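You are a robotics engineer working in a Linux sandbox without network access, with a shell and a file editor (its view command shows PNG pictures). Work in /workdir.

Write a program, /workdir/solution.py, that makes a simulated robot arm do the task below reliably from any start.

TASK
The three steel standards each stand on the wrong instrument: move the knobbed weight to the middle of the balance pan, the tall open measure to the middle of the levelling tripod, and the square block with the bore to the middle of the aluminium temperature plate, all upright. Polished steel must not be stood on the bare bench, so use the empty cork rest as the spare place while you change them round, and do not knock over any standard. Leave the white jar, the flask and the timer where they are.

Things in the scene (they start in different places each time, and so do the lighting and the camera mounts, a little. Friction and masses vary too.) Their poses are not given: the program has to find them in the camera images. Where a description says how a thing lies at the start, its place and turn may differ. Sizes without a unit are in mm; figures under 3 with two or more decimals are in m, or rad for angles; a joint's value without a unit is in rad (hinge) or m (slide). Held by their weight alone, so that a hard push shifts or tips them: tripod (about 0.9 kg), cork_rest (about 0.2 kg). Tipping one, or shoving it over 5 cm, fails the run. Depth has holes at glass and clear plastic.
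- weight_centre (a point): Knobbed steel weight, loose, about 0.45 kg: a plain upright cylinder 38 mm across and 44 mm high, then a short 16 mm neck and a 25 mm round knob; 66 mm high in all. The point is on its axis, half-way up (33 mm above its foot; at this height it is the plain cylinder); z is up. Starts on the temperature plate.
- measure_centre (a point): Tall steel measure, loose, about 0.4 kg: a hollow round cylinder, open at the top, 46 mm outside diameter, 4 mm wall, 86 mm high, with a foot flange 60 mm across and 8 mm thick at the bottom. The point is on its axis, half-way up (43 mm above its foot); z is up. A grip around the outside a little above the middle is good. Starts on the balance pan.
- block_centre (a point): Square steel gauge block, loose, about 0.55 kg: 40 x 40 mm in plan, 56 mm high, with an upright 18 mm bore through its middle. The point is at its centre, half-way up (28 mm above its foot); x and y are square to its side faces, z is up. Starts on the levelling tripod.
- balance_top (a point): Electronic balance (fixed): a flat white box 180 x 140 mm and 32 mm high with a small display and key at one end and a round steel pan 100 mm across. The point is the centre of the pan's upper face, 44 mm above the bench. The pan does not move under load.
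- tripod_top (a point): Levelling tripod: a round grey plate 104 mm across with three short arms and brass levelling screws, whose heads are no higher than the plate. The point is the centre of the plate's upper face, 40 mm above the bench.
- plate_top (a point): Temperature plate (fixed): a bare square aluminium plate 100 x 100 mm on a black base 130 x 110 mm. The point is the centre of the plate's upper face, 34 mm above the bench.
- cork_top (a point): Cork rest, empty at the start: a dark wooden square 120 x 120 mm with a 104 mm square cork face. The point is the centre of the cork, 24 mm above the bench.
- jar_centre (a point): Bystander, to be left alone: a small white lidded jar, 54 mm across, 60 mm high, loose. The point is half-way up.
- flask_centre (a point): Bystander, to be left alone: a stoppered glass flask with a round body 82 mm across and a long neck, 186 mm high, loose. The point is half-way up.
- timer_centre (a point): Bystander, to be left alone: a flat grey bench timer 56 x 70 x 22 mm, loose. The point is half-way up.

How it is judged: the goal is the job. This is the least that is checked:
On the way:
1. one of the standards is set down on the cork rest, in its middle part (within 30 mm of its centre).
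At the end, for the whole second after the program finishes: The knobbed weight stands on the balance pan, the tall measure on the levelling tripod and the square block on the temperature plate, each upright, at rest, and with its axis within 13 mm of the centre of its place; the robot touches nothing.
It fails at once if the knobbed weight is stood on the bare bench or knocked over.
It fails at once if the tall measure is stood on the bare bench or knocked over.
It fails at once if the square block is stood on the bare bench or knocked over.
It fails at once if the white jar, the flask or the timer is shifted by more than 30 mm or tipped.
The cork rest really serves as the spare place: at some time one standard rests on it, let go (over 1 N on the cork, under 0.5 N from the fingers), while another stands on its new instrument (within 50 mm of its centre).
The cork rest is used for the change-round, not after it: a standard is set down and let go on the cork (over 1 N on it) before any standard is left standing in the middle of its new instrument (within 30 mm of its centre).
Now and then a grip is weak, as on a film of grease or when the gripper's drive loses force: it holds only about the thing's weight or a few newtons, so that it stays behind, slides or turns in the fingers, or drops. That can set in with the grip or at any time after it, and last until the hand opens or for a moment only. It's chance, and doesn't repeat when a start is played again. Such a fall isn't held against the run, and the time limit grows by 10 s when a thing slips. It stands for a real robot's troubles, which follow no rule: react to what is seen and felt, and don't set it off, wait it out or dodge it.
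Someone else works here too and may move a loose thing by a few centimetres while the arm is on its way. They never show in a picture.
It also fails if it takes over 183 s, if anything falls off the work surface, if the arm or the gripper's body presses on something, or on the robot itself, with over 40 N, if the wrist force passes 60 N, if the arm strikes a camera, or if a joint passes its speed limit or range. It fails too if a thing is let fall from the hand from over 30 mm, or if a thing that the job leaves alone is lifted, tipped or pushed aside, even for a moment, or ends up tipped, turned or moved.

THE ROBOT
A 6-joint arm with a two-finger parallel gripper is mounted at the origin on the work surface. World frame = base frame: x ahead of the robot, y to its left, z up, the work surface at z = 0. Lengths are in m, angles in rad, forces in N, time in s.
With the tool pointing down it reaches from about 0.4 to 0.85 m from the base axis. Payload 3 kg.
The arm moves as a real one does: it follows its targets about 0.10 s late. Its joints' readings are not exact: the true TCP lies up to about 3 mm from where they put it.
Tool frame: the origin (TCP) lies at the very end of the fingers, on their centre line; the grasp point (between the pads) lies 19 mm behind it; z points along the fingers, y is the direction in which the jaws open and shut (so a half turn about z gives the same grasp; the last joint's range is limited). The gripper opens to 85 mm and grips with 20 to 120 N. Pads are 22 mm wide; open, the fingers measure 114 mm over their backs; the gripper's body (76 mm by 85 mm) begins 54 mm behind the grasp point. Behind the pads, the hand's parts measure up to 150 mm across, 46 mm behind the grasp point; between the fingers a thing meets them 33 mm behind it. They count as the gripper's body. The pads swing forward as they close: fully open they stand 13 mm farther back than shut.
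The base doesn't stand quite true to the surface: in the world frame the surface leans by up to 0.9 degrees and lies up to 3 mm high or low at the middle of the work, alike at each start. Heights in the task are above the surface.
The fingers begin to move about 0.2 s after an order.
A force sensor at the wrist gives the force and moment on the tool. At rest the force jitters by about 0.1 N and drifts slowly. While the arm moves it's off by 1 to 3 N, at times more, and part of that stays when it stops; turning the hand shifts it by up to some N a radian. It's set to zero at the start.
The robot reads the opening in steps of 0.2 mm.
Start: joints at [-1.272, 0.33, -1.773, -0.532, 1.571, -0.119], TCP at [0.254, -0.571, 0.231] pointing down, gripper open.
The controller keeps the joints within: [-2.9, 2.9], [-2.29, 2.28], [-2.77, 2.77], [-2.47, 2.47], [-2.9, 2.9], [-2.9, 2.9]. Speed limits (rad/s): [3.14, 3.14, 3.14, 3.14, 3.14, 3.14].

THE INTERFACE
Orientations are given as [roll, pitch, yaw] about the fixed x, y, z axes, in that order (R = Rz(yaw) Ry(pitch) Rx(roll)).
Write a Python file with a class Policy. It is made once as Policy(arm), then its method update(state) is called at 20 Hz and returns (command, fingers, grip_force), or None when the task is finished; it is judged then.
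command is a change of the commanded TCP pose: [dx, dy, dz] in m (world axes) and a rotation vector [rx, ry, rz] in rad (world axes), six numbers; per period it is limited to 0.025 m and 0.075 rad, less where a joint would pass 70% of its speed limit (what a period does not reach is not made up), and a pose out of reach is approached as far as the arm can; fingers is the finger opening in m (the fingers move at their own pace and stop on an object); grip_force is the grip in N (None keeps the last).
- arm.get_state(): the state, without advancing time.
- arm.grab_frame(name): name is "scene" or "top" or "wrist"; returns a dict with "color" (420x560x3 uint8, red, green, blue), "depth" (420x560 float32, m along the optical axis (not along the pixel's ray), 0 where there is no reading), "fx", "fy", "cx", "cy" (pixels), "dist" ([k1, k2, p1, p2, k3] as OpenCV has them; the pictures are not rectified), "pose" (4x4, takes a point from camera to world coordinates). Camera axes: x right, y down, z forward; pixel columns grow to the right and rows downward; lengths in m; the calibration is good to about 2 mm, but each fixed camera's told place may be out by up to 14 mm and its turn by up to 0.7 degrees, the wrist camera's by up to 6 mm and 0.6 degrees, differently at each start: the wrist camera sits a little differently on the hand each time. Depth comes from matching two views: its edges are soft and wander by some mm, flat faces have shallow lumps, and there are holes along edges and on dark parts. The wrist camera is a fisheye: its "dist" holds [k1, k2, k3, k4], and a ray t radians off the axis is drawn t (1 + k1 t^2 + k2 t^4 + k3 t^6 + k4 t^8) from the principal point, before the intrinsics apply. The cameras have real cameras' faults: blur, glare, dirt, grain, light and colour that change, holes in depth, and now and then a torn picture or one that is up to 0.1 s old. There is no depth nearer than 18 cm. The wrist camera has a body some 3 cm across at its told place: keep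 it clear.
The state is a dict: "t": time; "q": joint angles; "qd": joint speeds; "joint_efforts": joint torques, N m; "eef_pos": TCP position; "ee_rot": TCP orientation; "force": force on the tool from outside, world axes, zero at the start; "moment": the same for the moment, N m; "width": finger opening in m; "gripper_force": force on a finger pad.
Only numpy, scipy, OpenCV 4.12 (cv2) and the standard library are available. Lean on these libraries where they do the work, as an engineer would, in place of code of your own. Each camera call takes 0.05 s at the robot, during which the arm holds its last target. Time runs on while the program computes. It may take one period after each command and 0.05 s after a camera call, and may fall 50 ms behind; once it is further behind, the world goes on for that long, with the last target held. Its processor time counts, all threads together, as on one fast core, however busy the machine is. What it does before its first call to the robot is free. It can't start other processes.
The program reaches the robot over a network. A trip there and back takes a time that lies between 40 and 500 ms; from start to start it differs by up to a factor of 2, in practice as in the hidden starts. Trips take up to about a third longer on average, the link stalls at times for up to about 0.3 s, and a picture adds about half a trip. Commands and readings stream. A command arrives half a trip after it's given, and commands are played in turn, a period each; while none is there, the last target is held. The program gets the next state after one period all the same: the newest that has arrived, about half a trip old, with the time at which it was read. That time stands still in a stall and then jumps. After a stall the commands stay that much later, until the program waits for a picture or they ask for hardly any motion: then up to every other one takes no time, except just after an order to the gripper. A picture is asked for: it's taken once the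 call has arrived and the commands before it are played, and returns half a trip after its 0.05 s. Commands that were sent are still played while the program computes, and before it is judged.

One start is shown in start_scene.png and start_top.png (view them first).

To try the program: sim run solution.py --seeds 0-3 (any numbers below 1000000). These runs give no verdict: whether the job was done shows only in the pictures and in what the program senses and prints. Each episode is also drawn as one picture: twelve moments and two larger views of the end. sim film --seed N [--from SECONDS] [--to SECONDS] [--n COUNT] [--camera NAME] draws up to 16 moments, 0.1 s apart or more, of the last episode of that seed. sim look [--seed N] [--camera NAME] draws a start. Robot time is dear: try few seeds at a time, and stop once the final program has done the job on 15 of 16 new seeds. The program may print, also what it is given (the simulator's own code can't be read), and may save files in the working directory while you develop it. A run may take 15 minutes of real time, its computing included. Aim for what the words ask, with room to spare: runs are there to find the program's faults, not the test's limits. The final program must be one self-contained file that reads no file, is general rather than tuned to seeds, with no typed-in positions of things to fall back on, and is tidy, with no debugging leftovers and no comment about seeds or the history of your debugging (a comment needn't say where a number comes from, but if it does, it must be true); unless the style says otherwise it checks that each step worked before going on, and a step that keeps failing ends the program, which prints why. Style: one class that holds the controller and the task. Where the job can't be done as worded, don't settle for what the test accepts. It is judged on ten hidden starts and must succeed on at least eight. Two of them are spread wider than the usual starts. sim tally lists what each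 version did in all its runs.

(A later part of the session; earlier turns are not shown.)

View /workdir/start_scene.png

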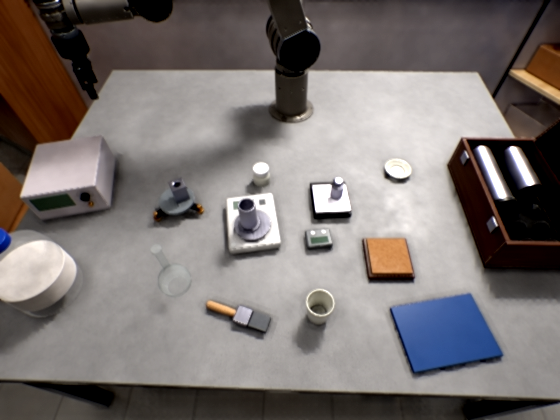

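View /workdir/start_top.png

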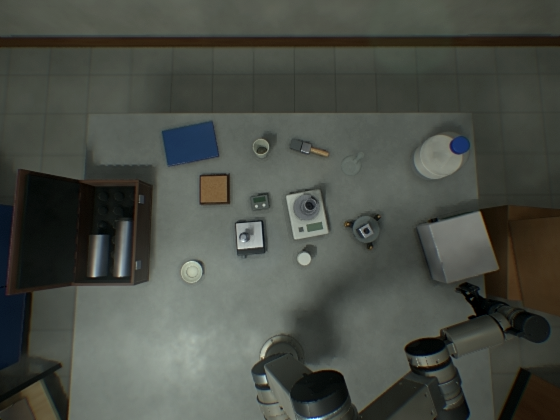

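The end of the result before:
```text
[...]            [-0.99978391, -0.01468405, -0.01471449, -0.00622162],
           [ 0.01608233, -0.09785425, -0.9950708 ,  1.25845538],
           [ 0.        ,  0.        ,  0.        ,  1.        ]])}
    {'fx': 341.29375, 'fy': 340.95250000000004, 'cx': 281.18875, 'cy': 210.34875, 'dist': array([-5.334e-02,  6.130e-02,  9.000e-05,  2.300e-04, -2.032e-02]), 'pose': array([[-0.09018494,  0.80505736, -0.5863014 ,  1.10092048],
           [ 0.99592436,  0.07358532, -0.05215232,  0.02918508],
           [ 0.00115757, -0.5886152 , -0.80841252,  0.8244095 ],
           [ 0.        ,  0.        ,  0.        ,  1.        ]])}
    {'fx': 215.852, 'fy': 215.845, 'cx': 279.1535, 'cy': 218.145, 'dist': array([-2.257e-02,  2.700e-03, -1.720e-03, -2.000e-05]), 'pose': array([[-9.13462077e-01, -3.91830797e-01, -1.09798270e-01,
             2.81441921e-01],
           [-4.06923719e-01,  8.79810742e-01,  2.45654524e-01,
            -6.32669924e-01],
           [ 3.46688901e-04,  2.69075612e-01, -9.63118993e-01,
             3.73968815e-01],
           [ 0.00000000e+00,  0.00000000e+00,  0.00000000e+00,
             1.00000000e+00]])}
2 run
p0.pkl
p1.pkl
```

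```bash
cd /workdir; cat > util.py <<'E'
import numpy as np, cv2, pickle
from scipy.spatial.transform import Rotation as Rot
def rays(f,fish):
    u,v=np.meshgrid(np.arange(560.),np.arange(420.))
    p=np.stack([u,v],-1).reshape(-1,1,2)
    K=np.array([[f['fx'],0,f['cx']],[0,f['fy'],f['cy']],[0,0,1]])
    n=(cv2.fisheye.undistortPoints(p,K,f['dist']) if fish else cv2.undistortPoints(p,K,f['dist'])).reshape(420,560,2)
    return np.dstack([n,np.ones((420,560))])
def cloud(f,fish):
    P=rays(f,fish)*f['depth'][...,None]
    return P@f['pose'][:3,:3].T+f['pose'][:3,3]
def hm(z,valid,lo=-.02,hi=.14):
    im=cv2.applyColorMap(np.clip((z-lo)/(hi-lo)*255,0,255).astype(np.uint8),cv2.COLORMAP_TURBO); im[~valid]=0; return im
E
python3 -c "
from util import *
rows=[]
for k in (0,1):
  d=pickle.load(open(f'data/p{k}.pkl','rb'))
  r=[]
  for n in ('top','scene'):
    f=d[n][0];P=cloud(f,False)
    im=hm(P[...,2],f['depth']>0)
    im=im[110:310,140:420] if n=='top' else im[120:340,110:450]
    r.append(cv2.resize(im,(900,620),interpolation=cv2.INTER_NEAREST))
    print(np.nanmedian(np.abs(d[n][0]['depth']-d[n][1]['depth'])))
  rows.append(np.hstack(r))
  st=d['st'];T=np.eye(4);T[:3,:3]=Rot.from_euler('xyz',st['ee_rot']).as_matrix();T[:3,3]=st['eef_pos']
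  print(np.round(np.linalg.inv(T)@d['wrist'][0]['pose'],4))
cv2.imwrite('m.png',np.vstack(rows))
f=d['wrist'][0];P=cloud(f,True)
cv2.imwrite('m2.png',np.hstack([f['color'][...,::-1],hm(P[...,2],f['depth']>0)]))
"
```

View /workdir/m.png

View /workdir/m2.png

```text
0.0034026802
0.0028368235
[[ 1.100e-03 -9.634e-01 -2.679e-01  6.750e-02]
 [ 1.000e+00  1.000e-03  8.000e-04 -4.000e-04]
 [-5.000e-04 -2.679e-01  9.634e-01 -1.433e-01]
 [ 0.000e+00  0.000e+00  0.000e+00  1.000e+00]]
0.0031135082
0.0026249886
[[ 1.100e-03 -9.634e-01 -2.679e-01  6.750e-02]
 [ 1.000e+00  1.000e-03  8.000e-04 -4.000e-04]
 [-5.000e-04 -2.679e-01  9.634e-01 -1.433e-01]
 [ 0.000e+00  0.000e+00  0.000e+00  1.000e+00]]
```

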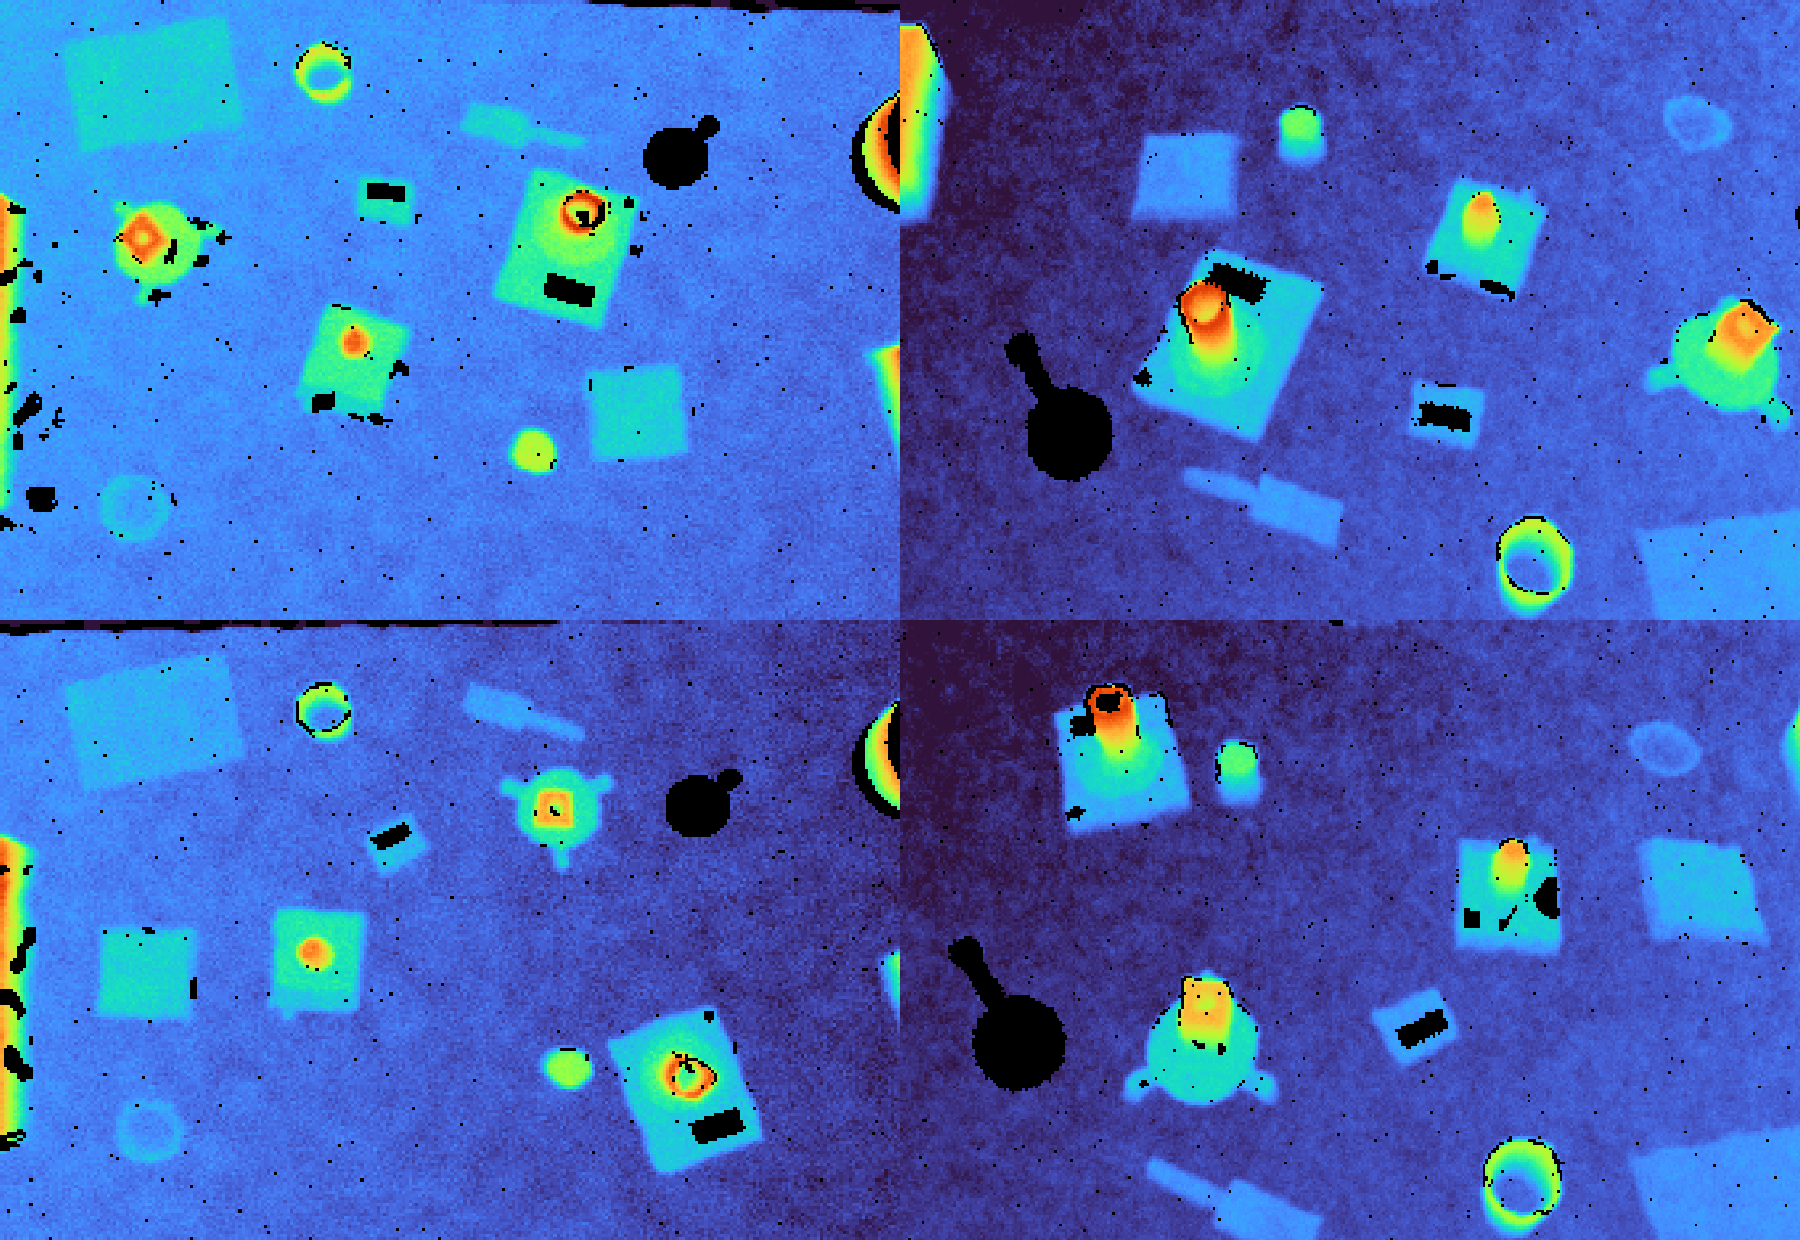

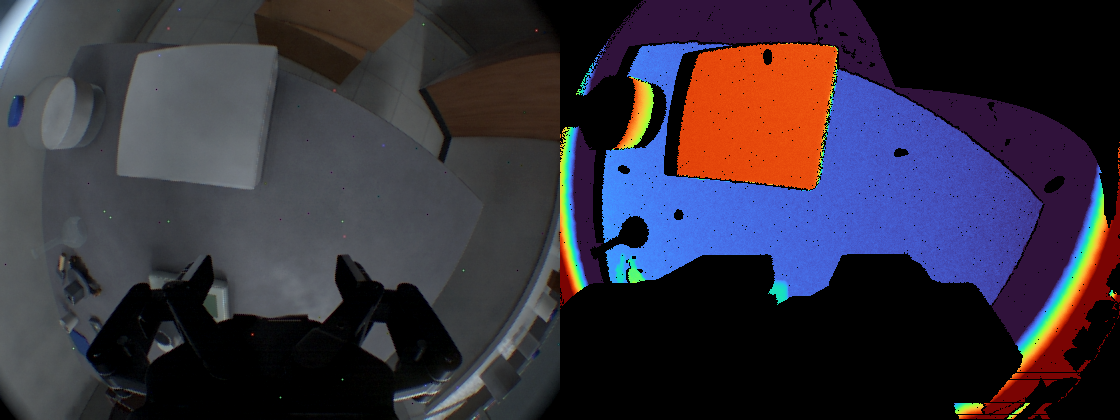

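```bash
cd /workdir; cat > coarse.py <<'E'
import numpy as np, cv2
from scipy import ndimage
X0,Y0,RES,NX,NY=0.2,-0.7,0.004,200,350
def rays(f,fish):
    u,v=np.meshgrid(np.arange(560.),np.arange(420.))
    p=np.stack([u,v],-1).reshape(-1,1,2)
    K=np.array([[f['fx'],0,f['cx']],[0,f['fy'],f['cy']],[0,0,1]])
    n=(cv2.fisheye.undistortPoints(p,K,f['dist']) if fish else cv2.undistortPoints(p,K,f['dist'])).reshape(420,560,2)
    return np.dstack([n,np.ones((420,560))])
def plane(P):
    A=np.c_[P[:,:2],np.ones(len(P))];c=np.array([0,0,np.median(P[:,2])])
    for tol in (.02,.01,.006,.004):
        k=np.abs(P[:,2]-A@c)<tol; c=np.linalg.lstsq(A[k],P[k,2],rcond=None)[0]
    return c
def hmap(f):
    d=f['depth'];P=(rays(f,False)*d[...,None])@f['pose'][:3,:3].T+f['pose'][:3,3]
    P=P[d>0]; k=(P[:,0]>.25)&(P[:,0]<.85)&(abs(P[:,1])<.45)
    c=plane(P[k]);h=P[:,2]-P[:,:2]@c[:2]-c[2]
    i=np.round((P[:,0]-X0)/RES).astype(int);j=np.round((P[:,1]-Y0)/RES).astype(int)
    k=(i>=0)&(i<NX)&(j>=0)&(j<NY)&(h>-.02)&(h<.25)
    H=np.full((NX,NY),-1.,np.float32);np.maximum.at(H,(i[k],j[k]),h[k])
    D=cv2.dilate(H,np.ones((3,3)));H=np.where(H<-.5,D,H)
    return H
def tmpl(name,th):
    g=np.arange(-36,37)*RES;x,y=np.meshgrid(g,g,indexing='ij')
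    u=x*np.cos(th)+y*np.sin(th);v=-x*np.sin(th)+y*np.cos(th);r=np.hypot(x,y)
    box=lambda a,b,o=0:np.maximum(abs(u-o)-a,abs(v)-b)
    if name=='cork':s=box(.06,.06);return [(s<-.004,.024)],(s>.008)&(s<.02)
    if name=='plate':s=box(.065,.055,-.01);return [(s<-.004,.032)],(s>.008)&(s<.02)
    if name=='tripod':s=r-.052;return [(s<-.004,.040)],(s>.008)&(s<.02)
    if name=='balance':s=box(.09,.07,-.025);return [((s<-.004)&(r>.054),.032),(r<.046,.044)],(s>.008)&(s<.02)
def find(H):
    out={}
    tall=(H>.056).astype(np.float32)
    for name,ths in (('cork',np.arange(0,90,10)),('plate',np.arange(0,180,10)),('tripod',[0]),('balance',np.arange(0,360,10))):
        best=(-9,)
        for th in np.radians(ths):
            parts,ring=tmpl(name,th);n=sum(m.sum() for m,_ in parts)
            S=sum(cv2.filter2D(np.exp(-((H-l)/.007)**2),-1,m.astype(np.float32)) for m,l in parts)/n
            S=S+cv2.filter2D((H<.012).astype(np.float32),-1,ring.astype(np.float32))/ring.sum()
            i,j=np.unravel_index(S.argmax(),S.shape)
            if S[i,j]>best[0]:best=(S[i,j],X0+i*RES,Y0+j*RES,th)
        out[name]=best
    return out
E
python3 -c "
from coarse import *
import pickle,time
for k in (0,1):
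  d=pickle.load(open(f'data/p{k}.pkl','rb'))
  for n in ('top','scene'):
    t=time.time();print(n,{a:np.round(b,3).tolist() for a,b in find(hmap(d[n][0])).items()},time.time()-t)
"
cat > probe2.py <<'E'
import pickle, os
from scipy.spatial.transform import Rotation as Rot
E
cat coarse.py >> probe2.py; cat >> probe2.py <<'E'
class Policy:
    def __init__(s, arm):
        s.arm=arm; s.g=s.run(); s.log=[]; s.fr=[]; s.w=.085; s.F=40
    def update(s, st):
        s.st=st; s.log.append((st, getattr(s,'p',None)))
        c=next(s.g,None)
        if c is None:
            k=len([f for f in os.listdir('/workdir/data') if f.startswith('w')])
            pickle.dump((s.fr,s.log),open(f'/workdir/data/w{k}.pkl','wb')); return None
        return c,s.w,s.F
    def move(s,p,yaw,v=.25):
        d=np.array(p)-s.p;dy=yaw-s.yaw
        n=int(max(np.linalg.norm(d)/v*1.5,abs(dy)/.9*1.5,.4)*20)
        u=np.linspace(0,1,n+1);u=np.diff(u*u*(3-2*u))
        for a in u:
            s.p=s.p+d*a
            yield np.r_[d*a,0,0,dy*a]
        s.yaw=yaw
        for _ in range(8): yield np.zeros(6)
    def shot(s,tag,n='wrist'):
        f=s.arm.grab_frame(n);s.fr.append((tag,n,f,s.arm.get_state()))
        return f
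    def run(s):
        s.p=s.st['eef_pos'].copy();s.yaw=s.st['ee_rot'][2]
        s.shot('start','scene')
        L=find(hmap(s.shot('start','top')));print(L)
        for k,name in enumerate(sorted(L,key=lambda n:L[n][2])):
            c=np.array(L[name][1:3]);az=np.arctan2(c[1],c[0])
            for yaw in ([az-1.57,az+1.57] if k==0 else [az]):
                p=c-.06*np.array([np.cos(yaw),np.sin(yaw)])
                yield from s.move([*p,.22],yaw); s.shot(name)
                print(name,s.st['t'],s.st['eef_pos']-s.p,s.st['q'],s.st['force'])
            yield from s.move([*p,.17],yaw); s.shot(name)
            yield from s.move([*p,.22],yaw)
        s.shot('end','top');s.shot('end','scene')
E
```

```text
top {'cork': [1.814, 0.428, -0.244, 0.0], 'plate': [1.591, 0.484, 0.116, 2.793], 'tripod': [1.174, 0.64, 0.36, 0.0], 'balance': [1.639, 0.668, -0.164, 5.934]} 0.8043732643127441
scene {'cork': [1.853, 0.408, -0.236, 0.0], 'plate': [1.485, 0.46, 0.124, 2.793], 'tripod': [1.154, 0.62, 0.344, 0.0], 'balance': [1.484, 0.64, -0.152, 5.934]} 0.7824366092681885
top {'cork': [1.815, 0.496, 0.396, 0.0], 'plate': [1.538, 0.52, 0.18, 0.0], 'tripod': [1.27, 0.7, -0.124, 0.0], 'balance': [1.628, 0.356, -0.264, 0.349]} 0.8025698661804199
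scene {'cork': [1.883, 0.5, 0.376, 0.0], 'plate': [1.45, 0.524, 0.16, 0.0], 'tripod': [1.228, 0.704, -0.144, 0.0], 'balance': [1.435, 0.372, -0.28, 0.349]} 0.7880189418792725
```

```bash
cd /workdir; sim run probe2.py --seeds 1-1; sim run probe2.py --seeds 6-6; python3 -c "
from util import *
for k in (0,1):
  fr,log=pickle.load(open(f'data/w{k}.pkl','rb'))
  r=[]
  for tag,n,f,st in fr:
    if n!='wrist':continue
    P=cloud(f,True)
    r.append(cv2.resize(np.vstack([f['color'][60:290,160:400,::-1],hm(P[...,2],f['depth']>0)[60:290,160:400]]),None,fx=1.6,fy=1.6))
  r+= [r[0]*0]*(10-len(r))
  cv2.imwrite(f'm{k}.png',np.vstack([np.hstack(r[:5]),np.hstack(r[5:])]))
"
```

View /workdir/m0.png

View /workdir/m1.png

```text
seed 1: ran (26.48 s, 0.72 s of it while the program computed)
  peaks (forces smoothed over 0.04 s; joint_speed as a share of its limit): {'wrist_N': 1.78, 'joint_speed': 0.38}
  printed:
    {'cork': (np.float64(1.8308416923868314), np.float64(0.496), np.float64(0.39600000000000013), np.float64(0.0)), 'plate': (np.float64(1.5285871124964325), np.float64(0.52), np.float64(0.18000000000000005), np.float64(0.0)), 'tripod': (np.float64(1.2421181545650386), np.float64(0.696), np.float64(-0.12399999999999989), np.float64(0.0)), 'balance': (np.float64(1.628152656404397), np.float64(0.356), np.float64(-0.26399999999999996), np.float64(0.3490658503988659))}
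    balance 3.8083 [-0.0001576  -0.00056274  0.00066843] [-0.67139407 -0.12200154 -2.32931522 -0.63642602  1.57077911  1.53722075] [-0.86046033  0.2323772  -0.41163361]
    balance 9.6667 [-1.14256390e-04 -1.37543386e-05  4.52678016e-04] [-0.93956938 -0.12213234 -2.33013789 -0.63696763  1.57082305 -1.87150751] [0.07374742 1.75364907 0.05824468]
    tripod 14.375 [-0.00015996 -0.00144978  0.00186455] [-0.29347014  0.39653065 -1.71125187 -0.53905992  1.57079581 -0.11616577] [0.13622869 0.90523508 0.15332243]
    plate 18.8333 [-4.88390505e-05 -1.23580007e-04  6.59395297e-04] [ 0.18108994  0.00377943 -2.21425263 -0.64717242  1.57082656 -0.15263486] [ 0.40181626  1.1813067  -0.00725378]
    cork 22.5167 [-2.42212187e-05 -2.07348766e-04  1.02793996e-03] [ 0.54400203  0.22222547 -1.96019674 -0.61243677  1.57081757 -0.12764454] [0.08377864 1.37900218 0.23039729]
seed 1 drawn, picture: /workdir/pics/film_3_1.png
1 run
seed 6: ran (25.8 s, 0.84 s of it while the program computed)
  peaks (forces smoothed over 0.04 s; joint_speed as a share of its limit): {'wrist_N': 2.14, 'joint_speed': 0.41}
  printed:
    {'cork': (np.float64(1.8230029703255042), np.float64(0.512), np.float64(-0.31599999999999995), np.float64(0.17453292519943295)), 'plate': (np.float64(1.553137013056507), np.float64(0.628), np.float64(-0.10799999999999998), np.float64(0.0)), 'tripod': (np.float64(1.2532942224149028), np.float64(0.47600000000000003), np.float64(0.3360000000000001), np.float64(0.0)), 'balance': (np.float64(1.6498258680698132), np.float64(0.5760000000000001), np.float64(0.14800000000000002), np.float64(0.0))}
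    cork 4.0917 [-0.00029055 -0.00035998  0.00104623] [-0.57735316  0.29523986 -1.8615439  -0.58727246  1.5708176   1.5458943 ] [ 0.27683621 -0.44918469 -0.27347521]
    cork 9.9333 [-3.50553025e-06 -1.36727410e-04  5.52518001e-04] [-0.77553678  0.29669309 -1.86028313 -0.58621654  1.57076129 -1.79264142] [-1.17985193 -0.70794975  0.14136398]
    plate 14.375 [-0.00165345 -0.00134961  0.00191817] [-0.30229777  0.22403896 -1.95337523 -0.60631837  1.57077414 -0.13112691] [-0.76618875 -0.0899668   0.22145107]
    balance 18.3083 [-0.00010191 -0.00020285  0.00090827] [ 0.11194693  0.1218938  -2.08490824 -0.63636916  1.57079765 -0.14119343] [-1.15698347 -0.09309085  0.56275347]
    tripod 21.8583 [-0.00124766 -0.00074048  0.000223  ] [ 0.47204827  0.08887855 -2.12267237 -0.6379189   1.57080459 -0.14111759] [-1.03016677 -0.32953545  0.2540683 ]
seed 6 drawn, picture: /workdir/pics/film_4_6.png
1 run
```

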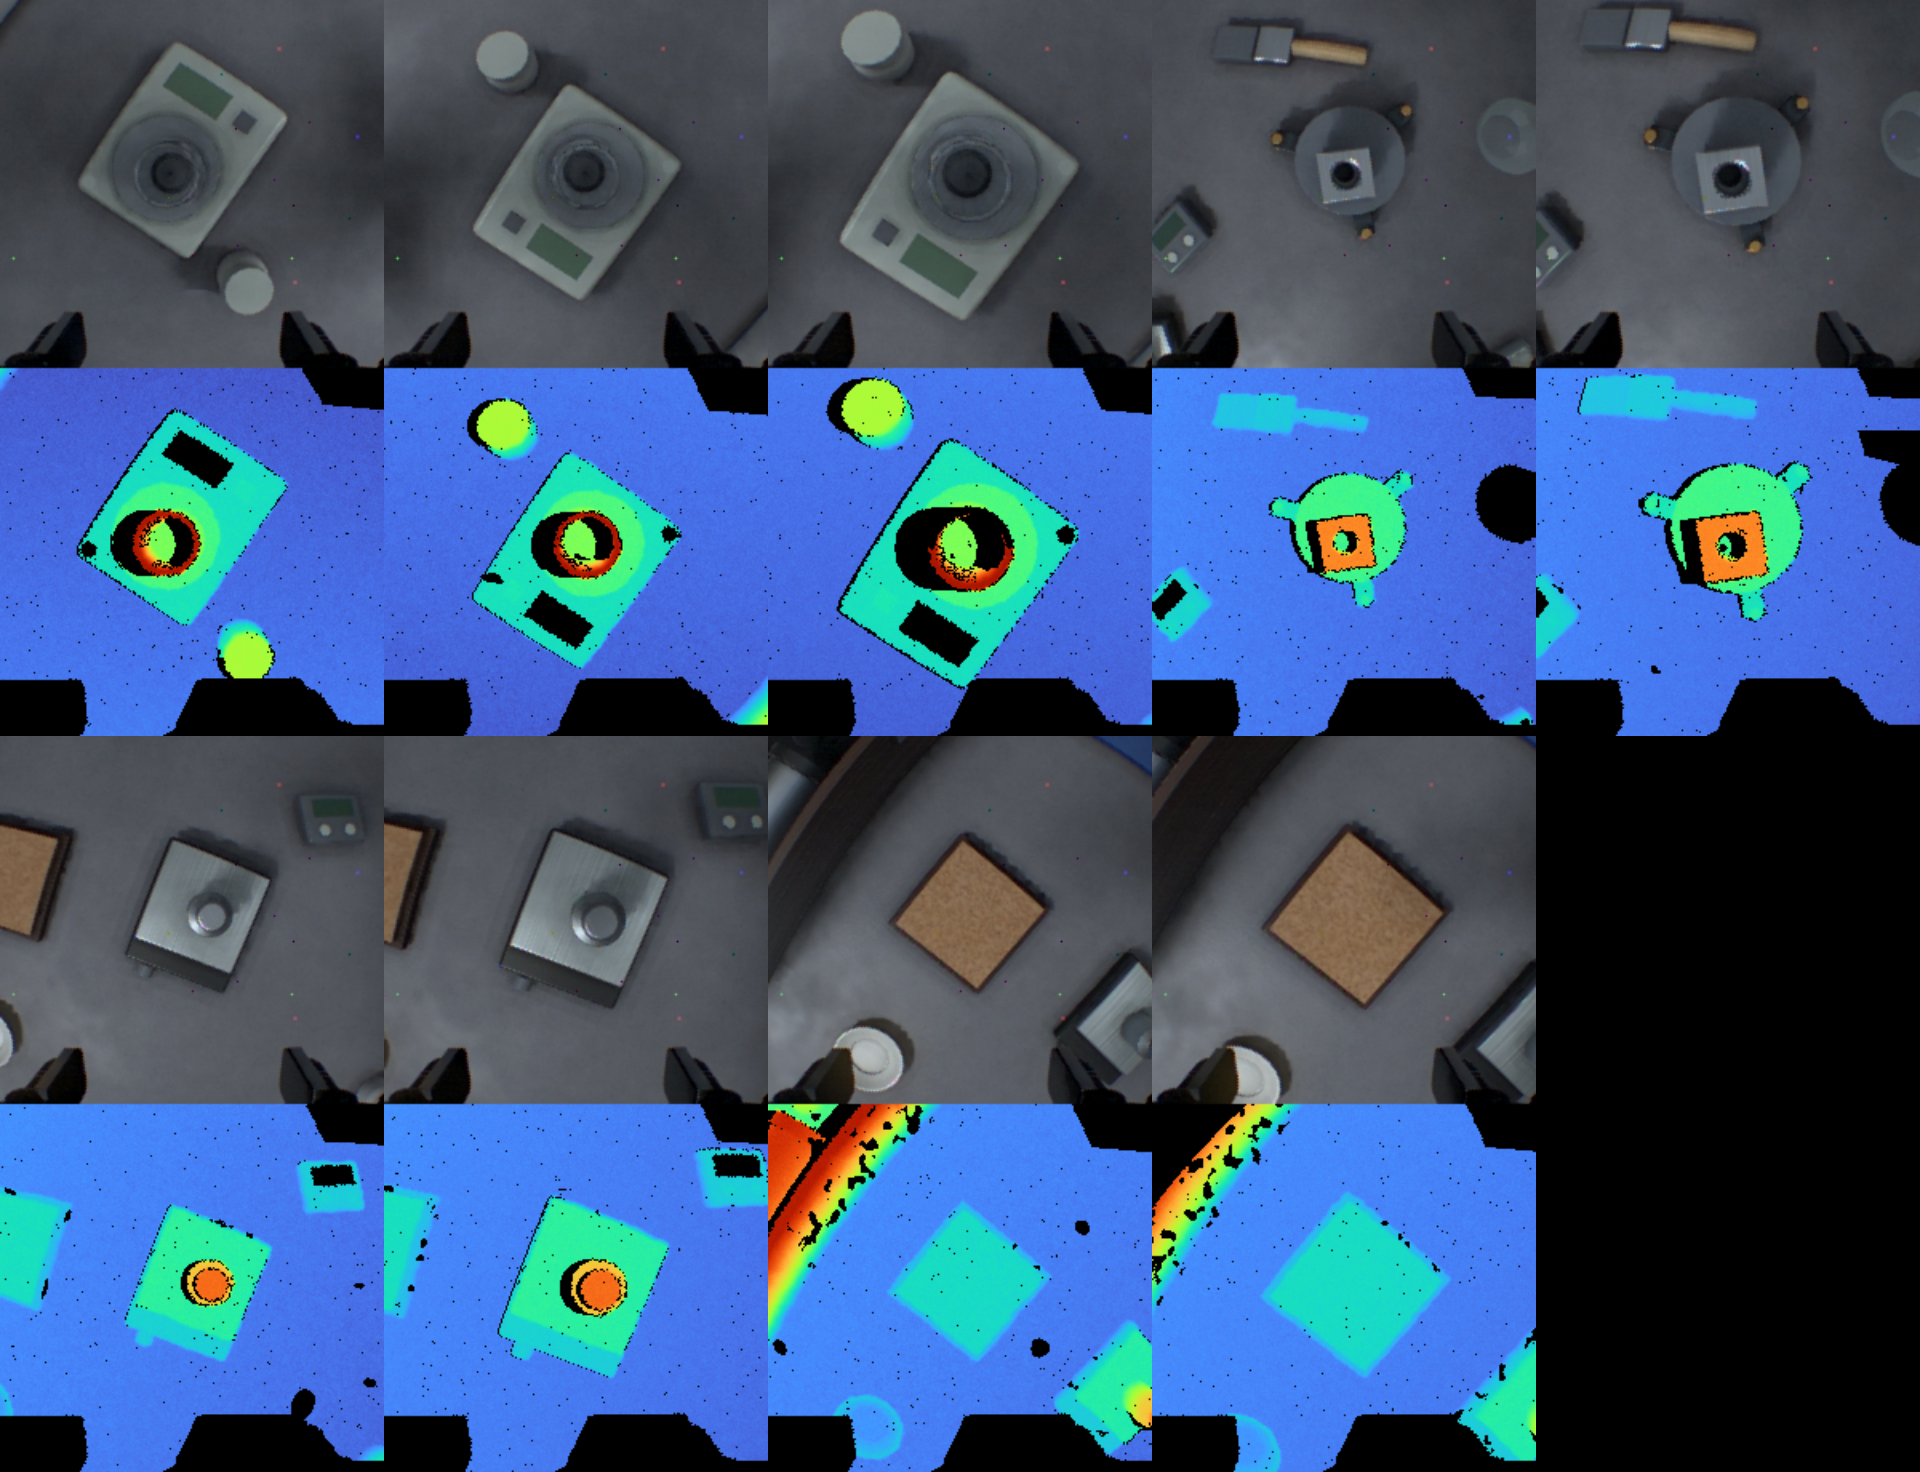

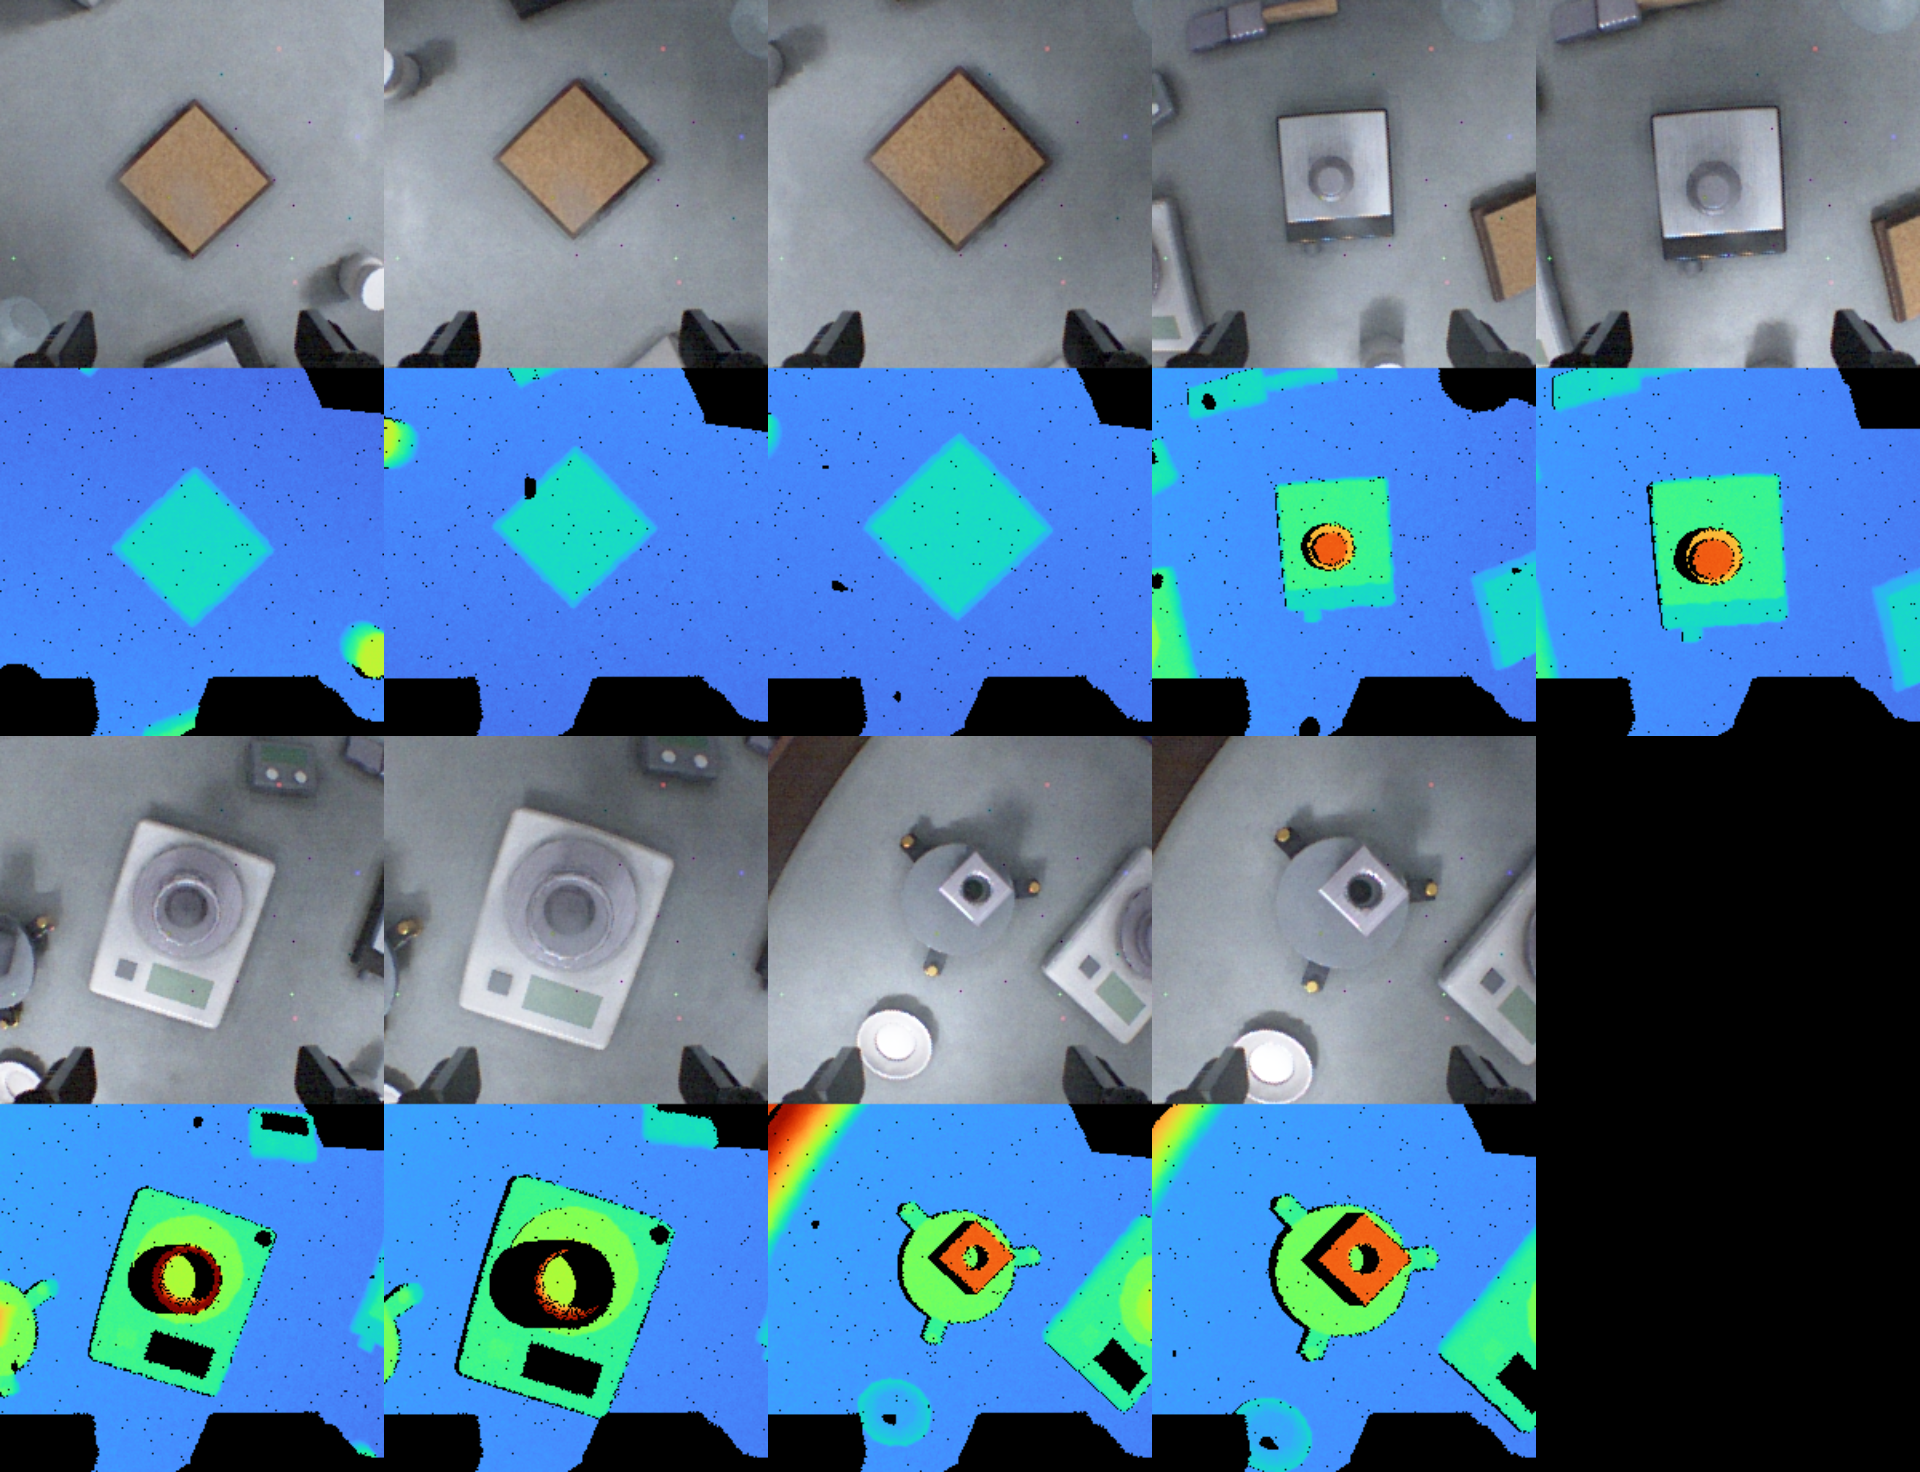

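```bash
cd /workdir; cat > a.py <<'E'
from util import *
import coarse
R=[]
for k in (0,1):
  fr,log=pickle.load(open(f'data/w{k}.pkl','rb'))
  r=[];seen=set()
  for tag,n,f,st in fr:
    P=cloud(f,n=='wrist')[f['depth']>0]
    if n!='wrist':
        P=P[(P[:,0]>.25)&(P[:,0]<.85)&(abs(P[:,1])<.45)];c=coarse.plane(P);print(n,np.round(c*1000,1),(c@[.55,0,1]*1000).round(1));continue
    c0=f['pose'][:2,3]
    P=P[np.linalg.norm(P[:,:2]-c0,axis=1)<.25]
    c=coarse.plane(P[P[:,2]<.015]);h=P[:,2]-P[:,:2]@c[:2]-c[2]
    m=np.linalg.norm(P[:,:2]-c0,axis=1)<.09
    hh,e=np.histogram(h[m]*1000,np.arange(-10.5,140));pk=[int(e[i]+.5) for i in range(1,len(hh)-1) if hh[i]>=hh[i-1] and hh[i]>hh[i+1] and hh[i]>40]
    print(tag,np.round(st['ee_rot'][2],2),np.round(c[:2]*1000,1),(c@[*c0,1]*1000).round(1),c0.round(2),'sd',(h[abs(h)<.005].std()*1000).round(2),pk)
    if tag in seen: continue
    seen.add(tag)
    ij=np.round((P[:,:2]-c0)/.002).astype(int)+60;ok=(ij>=0).all(1)&(ij<120).all(1)
    H=np.full((120,120),-1.);np.maximum.at(H,tuple(ij[ok].T),h[ok])
    r.append(cv2.resize(hm(H,H>-.5,-.005,.06),None,fx=4,fy=4,interpolation=cv2.INTER_NEAREST))
  R.append(np.hstack(r))
cv2.imwrite('m.png',np.vstack(R))
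E
python3 a.py
```

View /workdir/m.png

```text
scene [  7.   14.8 -13.1] -9.2
top [ 1.9 19.1 -4. ] -3.0
balance -2.21 [12.7 13.7] -0.3 [ 0.35 -0.27] sd 0.99 [0, 32, 44, 52, 130]
balance 0.93 [ 8.8 11.4] 0.9 [ 0.36 -0.26] sd 1.0 [0, 32, 44, 52, 130]
balance 0.93 [ 8.8 11.4] 1.0 [ 0.36 -0.26] sd 0.89 [0, 32, 44, 52, 130]
tripod -0.18 [ 6.3 17. ] 2.9 [ 0.7  -0.13] sd 1.0 [0, 30, 36, 40, 96]
tripod -0.18 [ 6.4 17. ] 3.1 [ 0.7  -0.13] sd 0.9 [0, 30, 36, 40, 96]
plate 0.33 [ 2.1 16.5] 4.7 [0.53 0.18] sd 1.01 [0, 22, 34, 79, 100]
plate 0.33 [ 2.  16.7] 4.9 [0.53 0.18] sd 0.91 [0, 22, 34, 79, 100]
cork 0.67 [-1.1 15.2] 6.3 [0.5 0.4] sd 1.09 [0, 14, 18, 24]
cork 0.67 [-1. 15.] 6.4 [0.5 0.4] sd 0.97 [0, 14, 24]
top [ 2.2 19.2 -4.1] -2.9
scene [  6.6  14.8 -12.9] -9.3
scene [10.4 10.  -0.8] 4.9
top [ 7.  -0.2  1.6] 5.5
cork -2.12 [13.3 14.4] 5.3 [ 0.51 -0.32] sd 0.99 [0, 14, 19, 24]
cork 1.02 [ 6.8 12.3] 6.5 [ 0.52 -0.31] sd 1.0 [0, 14, 24]
cork 1.02 [ 6.9 12.3] 6.3 [ 0.52 -0.31] sd 0.9 [0, 14, 24]
plate -0.17 [ 5.9 18.2] 8.3 [ 0.63 -0.11] sd 1.02 [0, 22, 34, 79, 100]
plate -0.17 [ 5.9 18. ] 8.2 [ 0.64 -0.11] sd 0.92 [0, 22, 34, 79, 99]
balance 0.25 [ 1.7 17. ] 10.2 [0.58 0.15] sd 1.02 [0, 32, 44, 52, 129]
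balance 0.25 [ 1.8 17.3] 10.0 [0.58 0.15] sd 0.91 [0, 32, 44, 52]
tripod 0.61 [-1.4 15.4] 11.2 [0.48 0.34] sd 1.05 [0, 30, 35, 40, 95]
tripod 0.61 [-1.5 15.4] 11.1 [0.48 0.34] sd 0.99 [0, 30, 36, 40, 95]
top [ 6.2 -0.3  2.1] 5.5
scene [10.1 10.2 -0.5] 5.0
```

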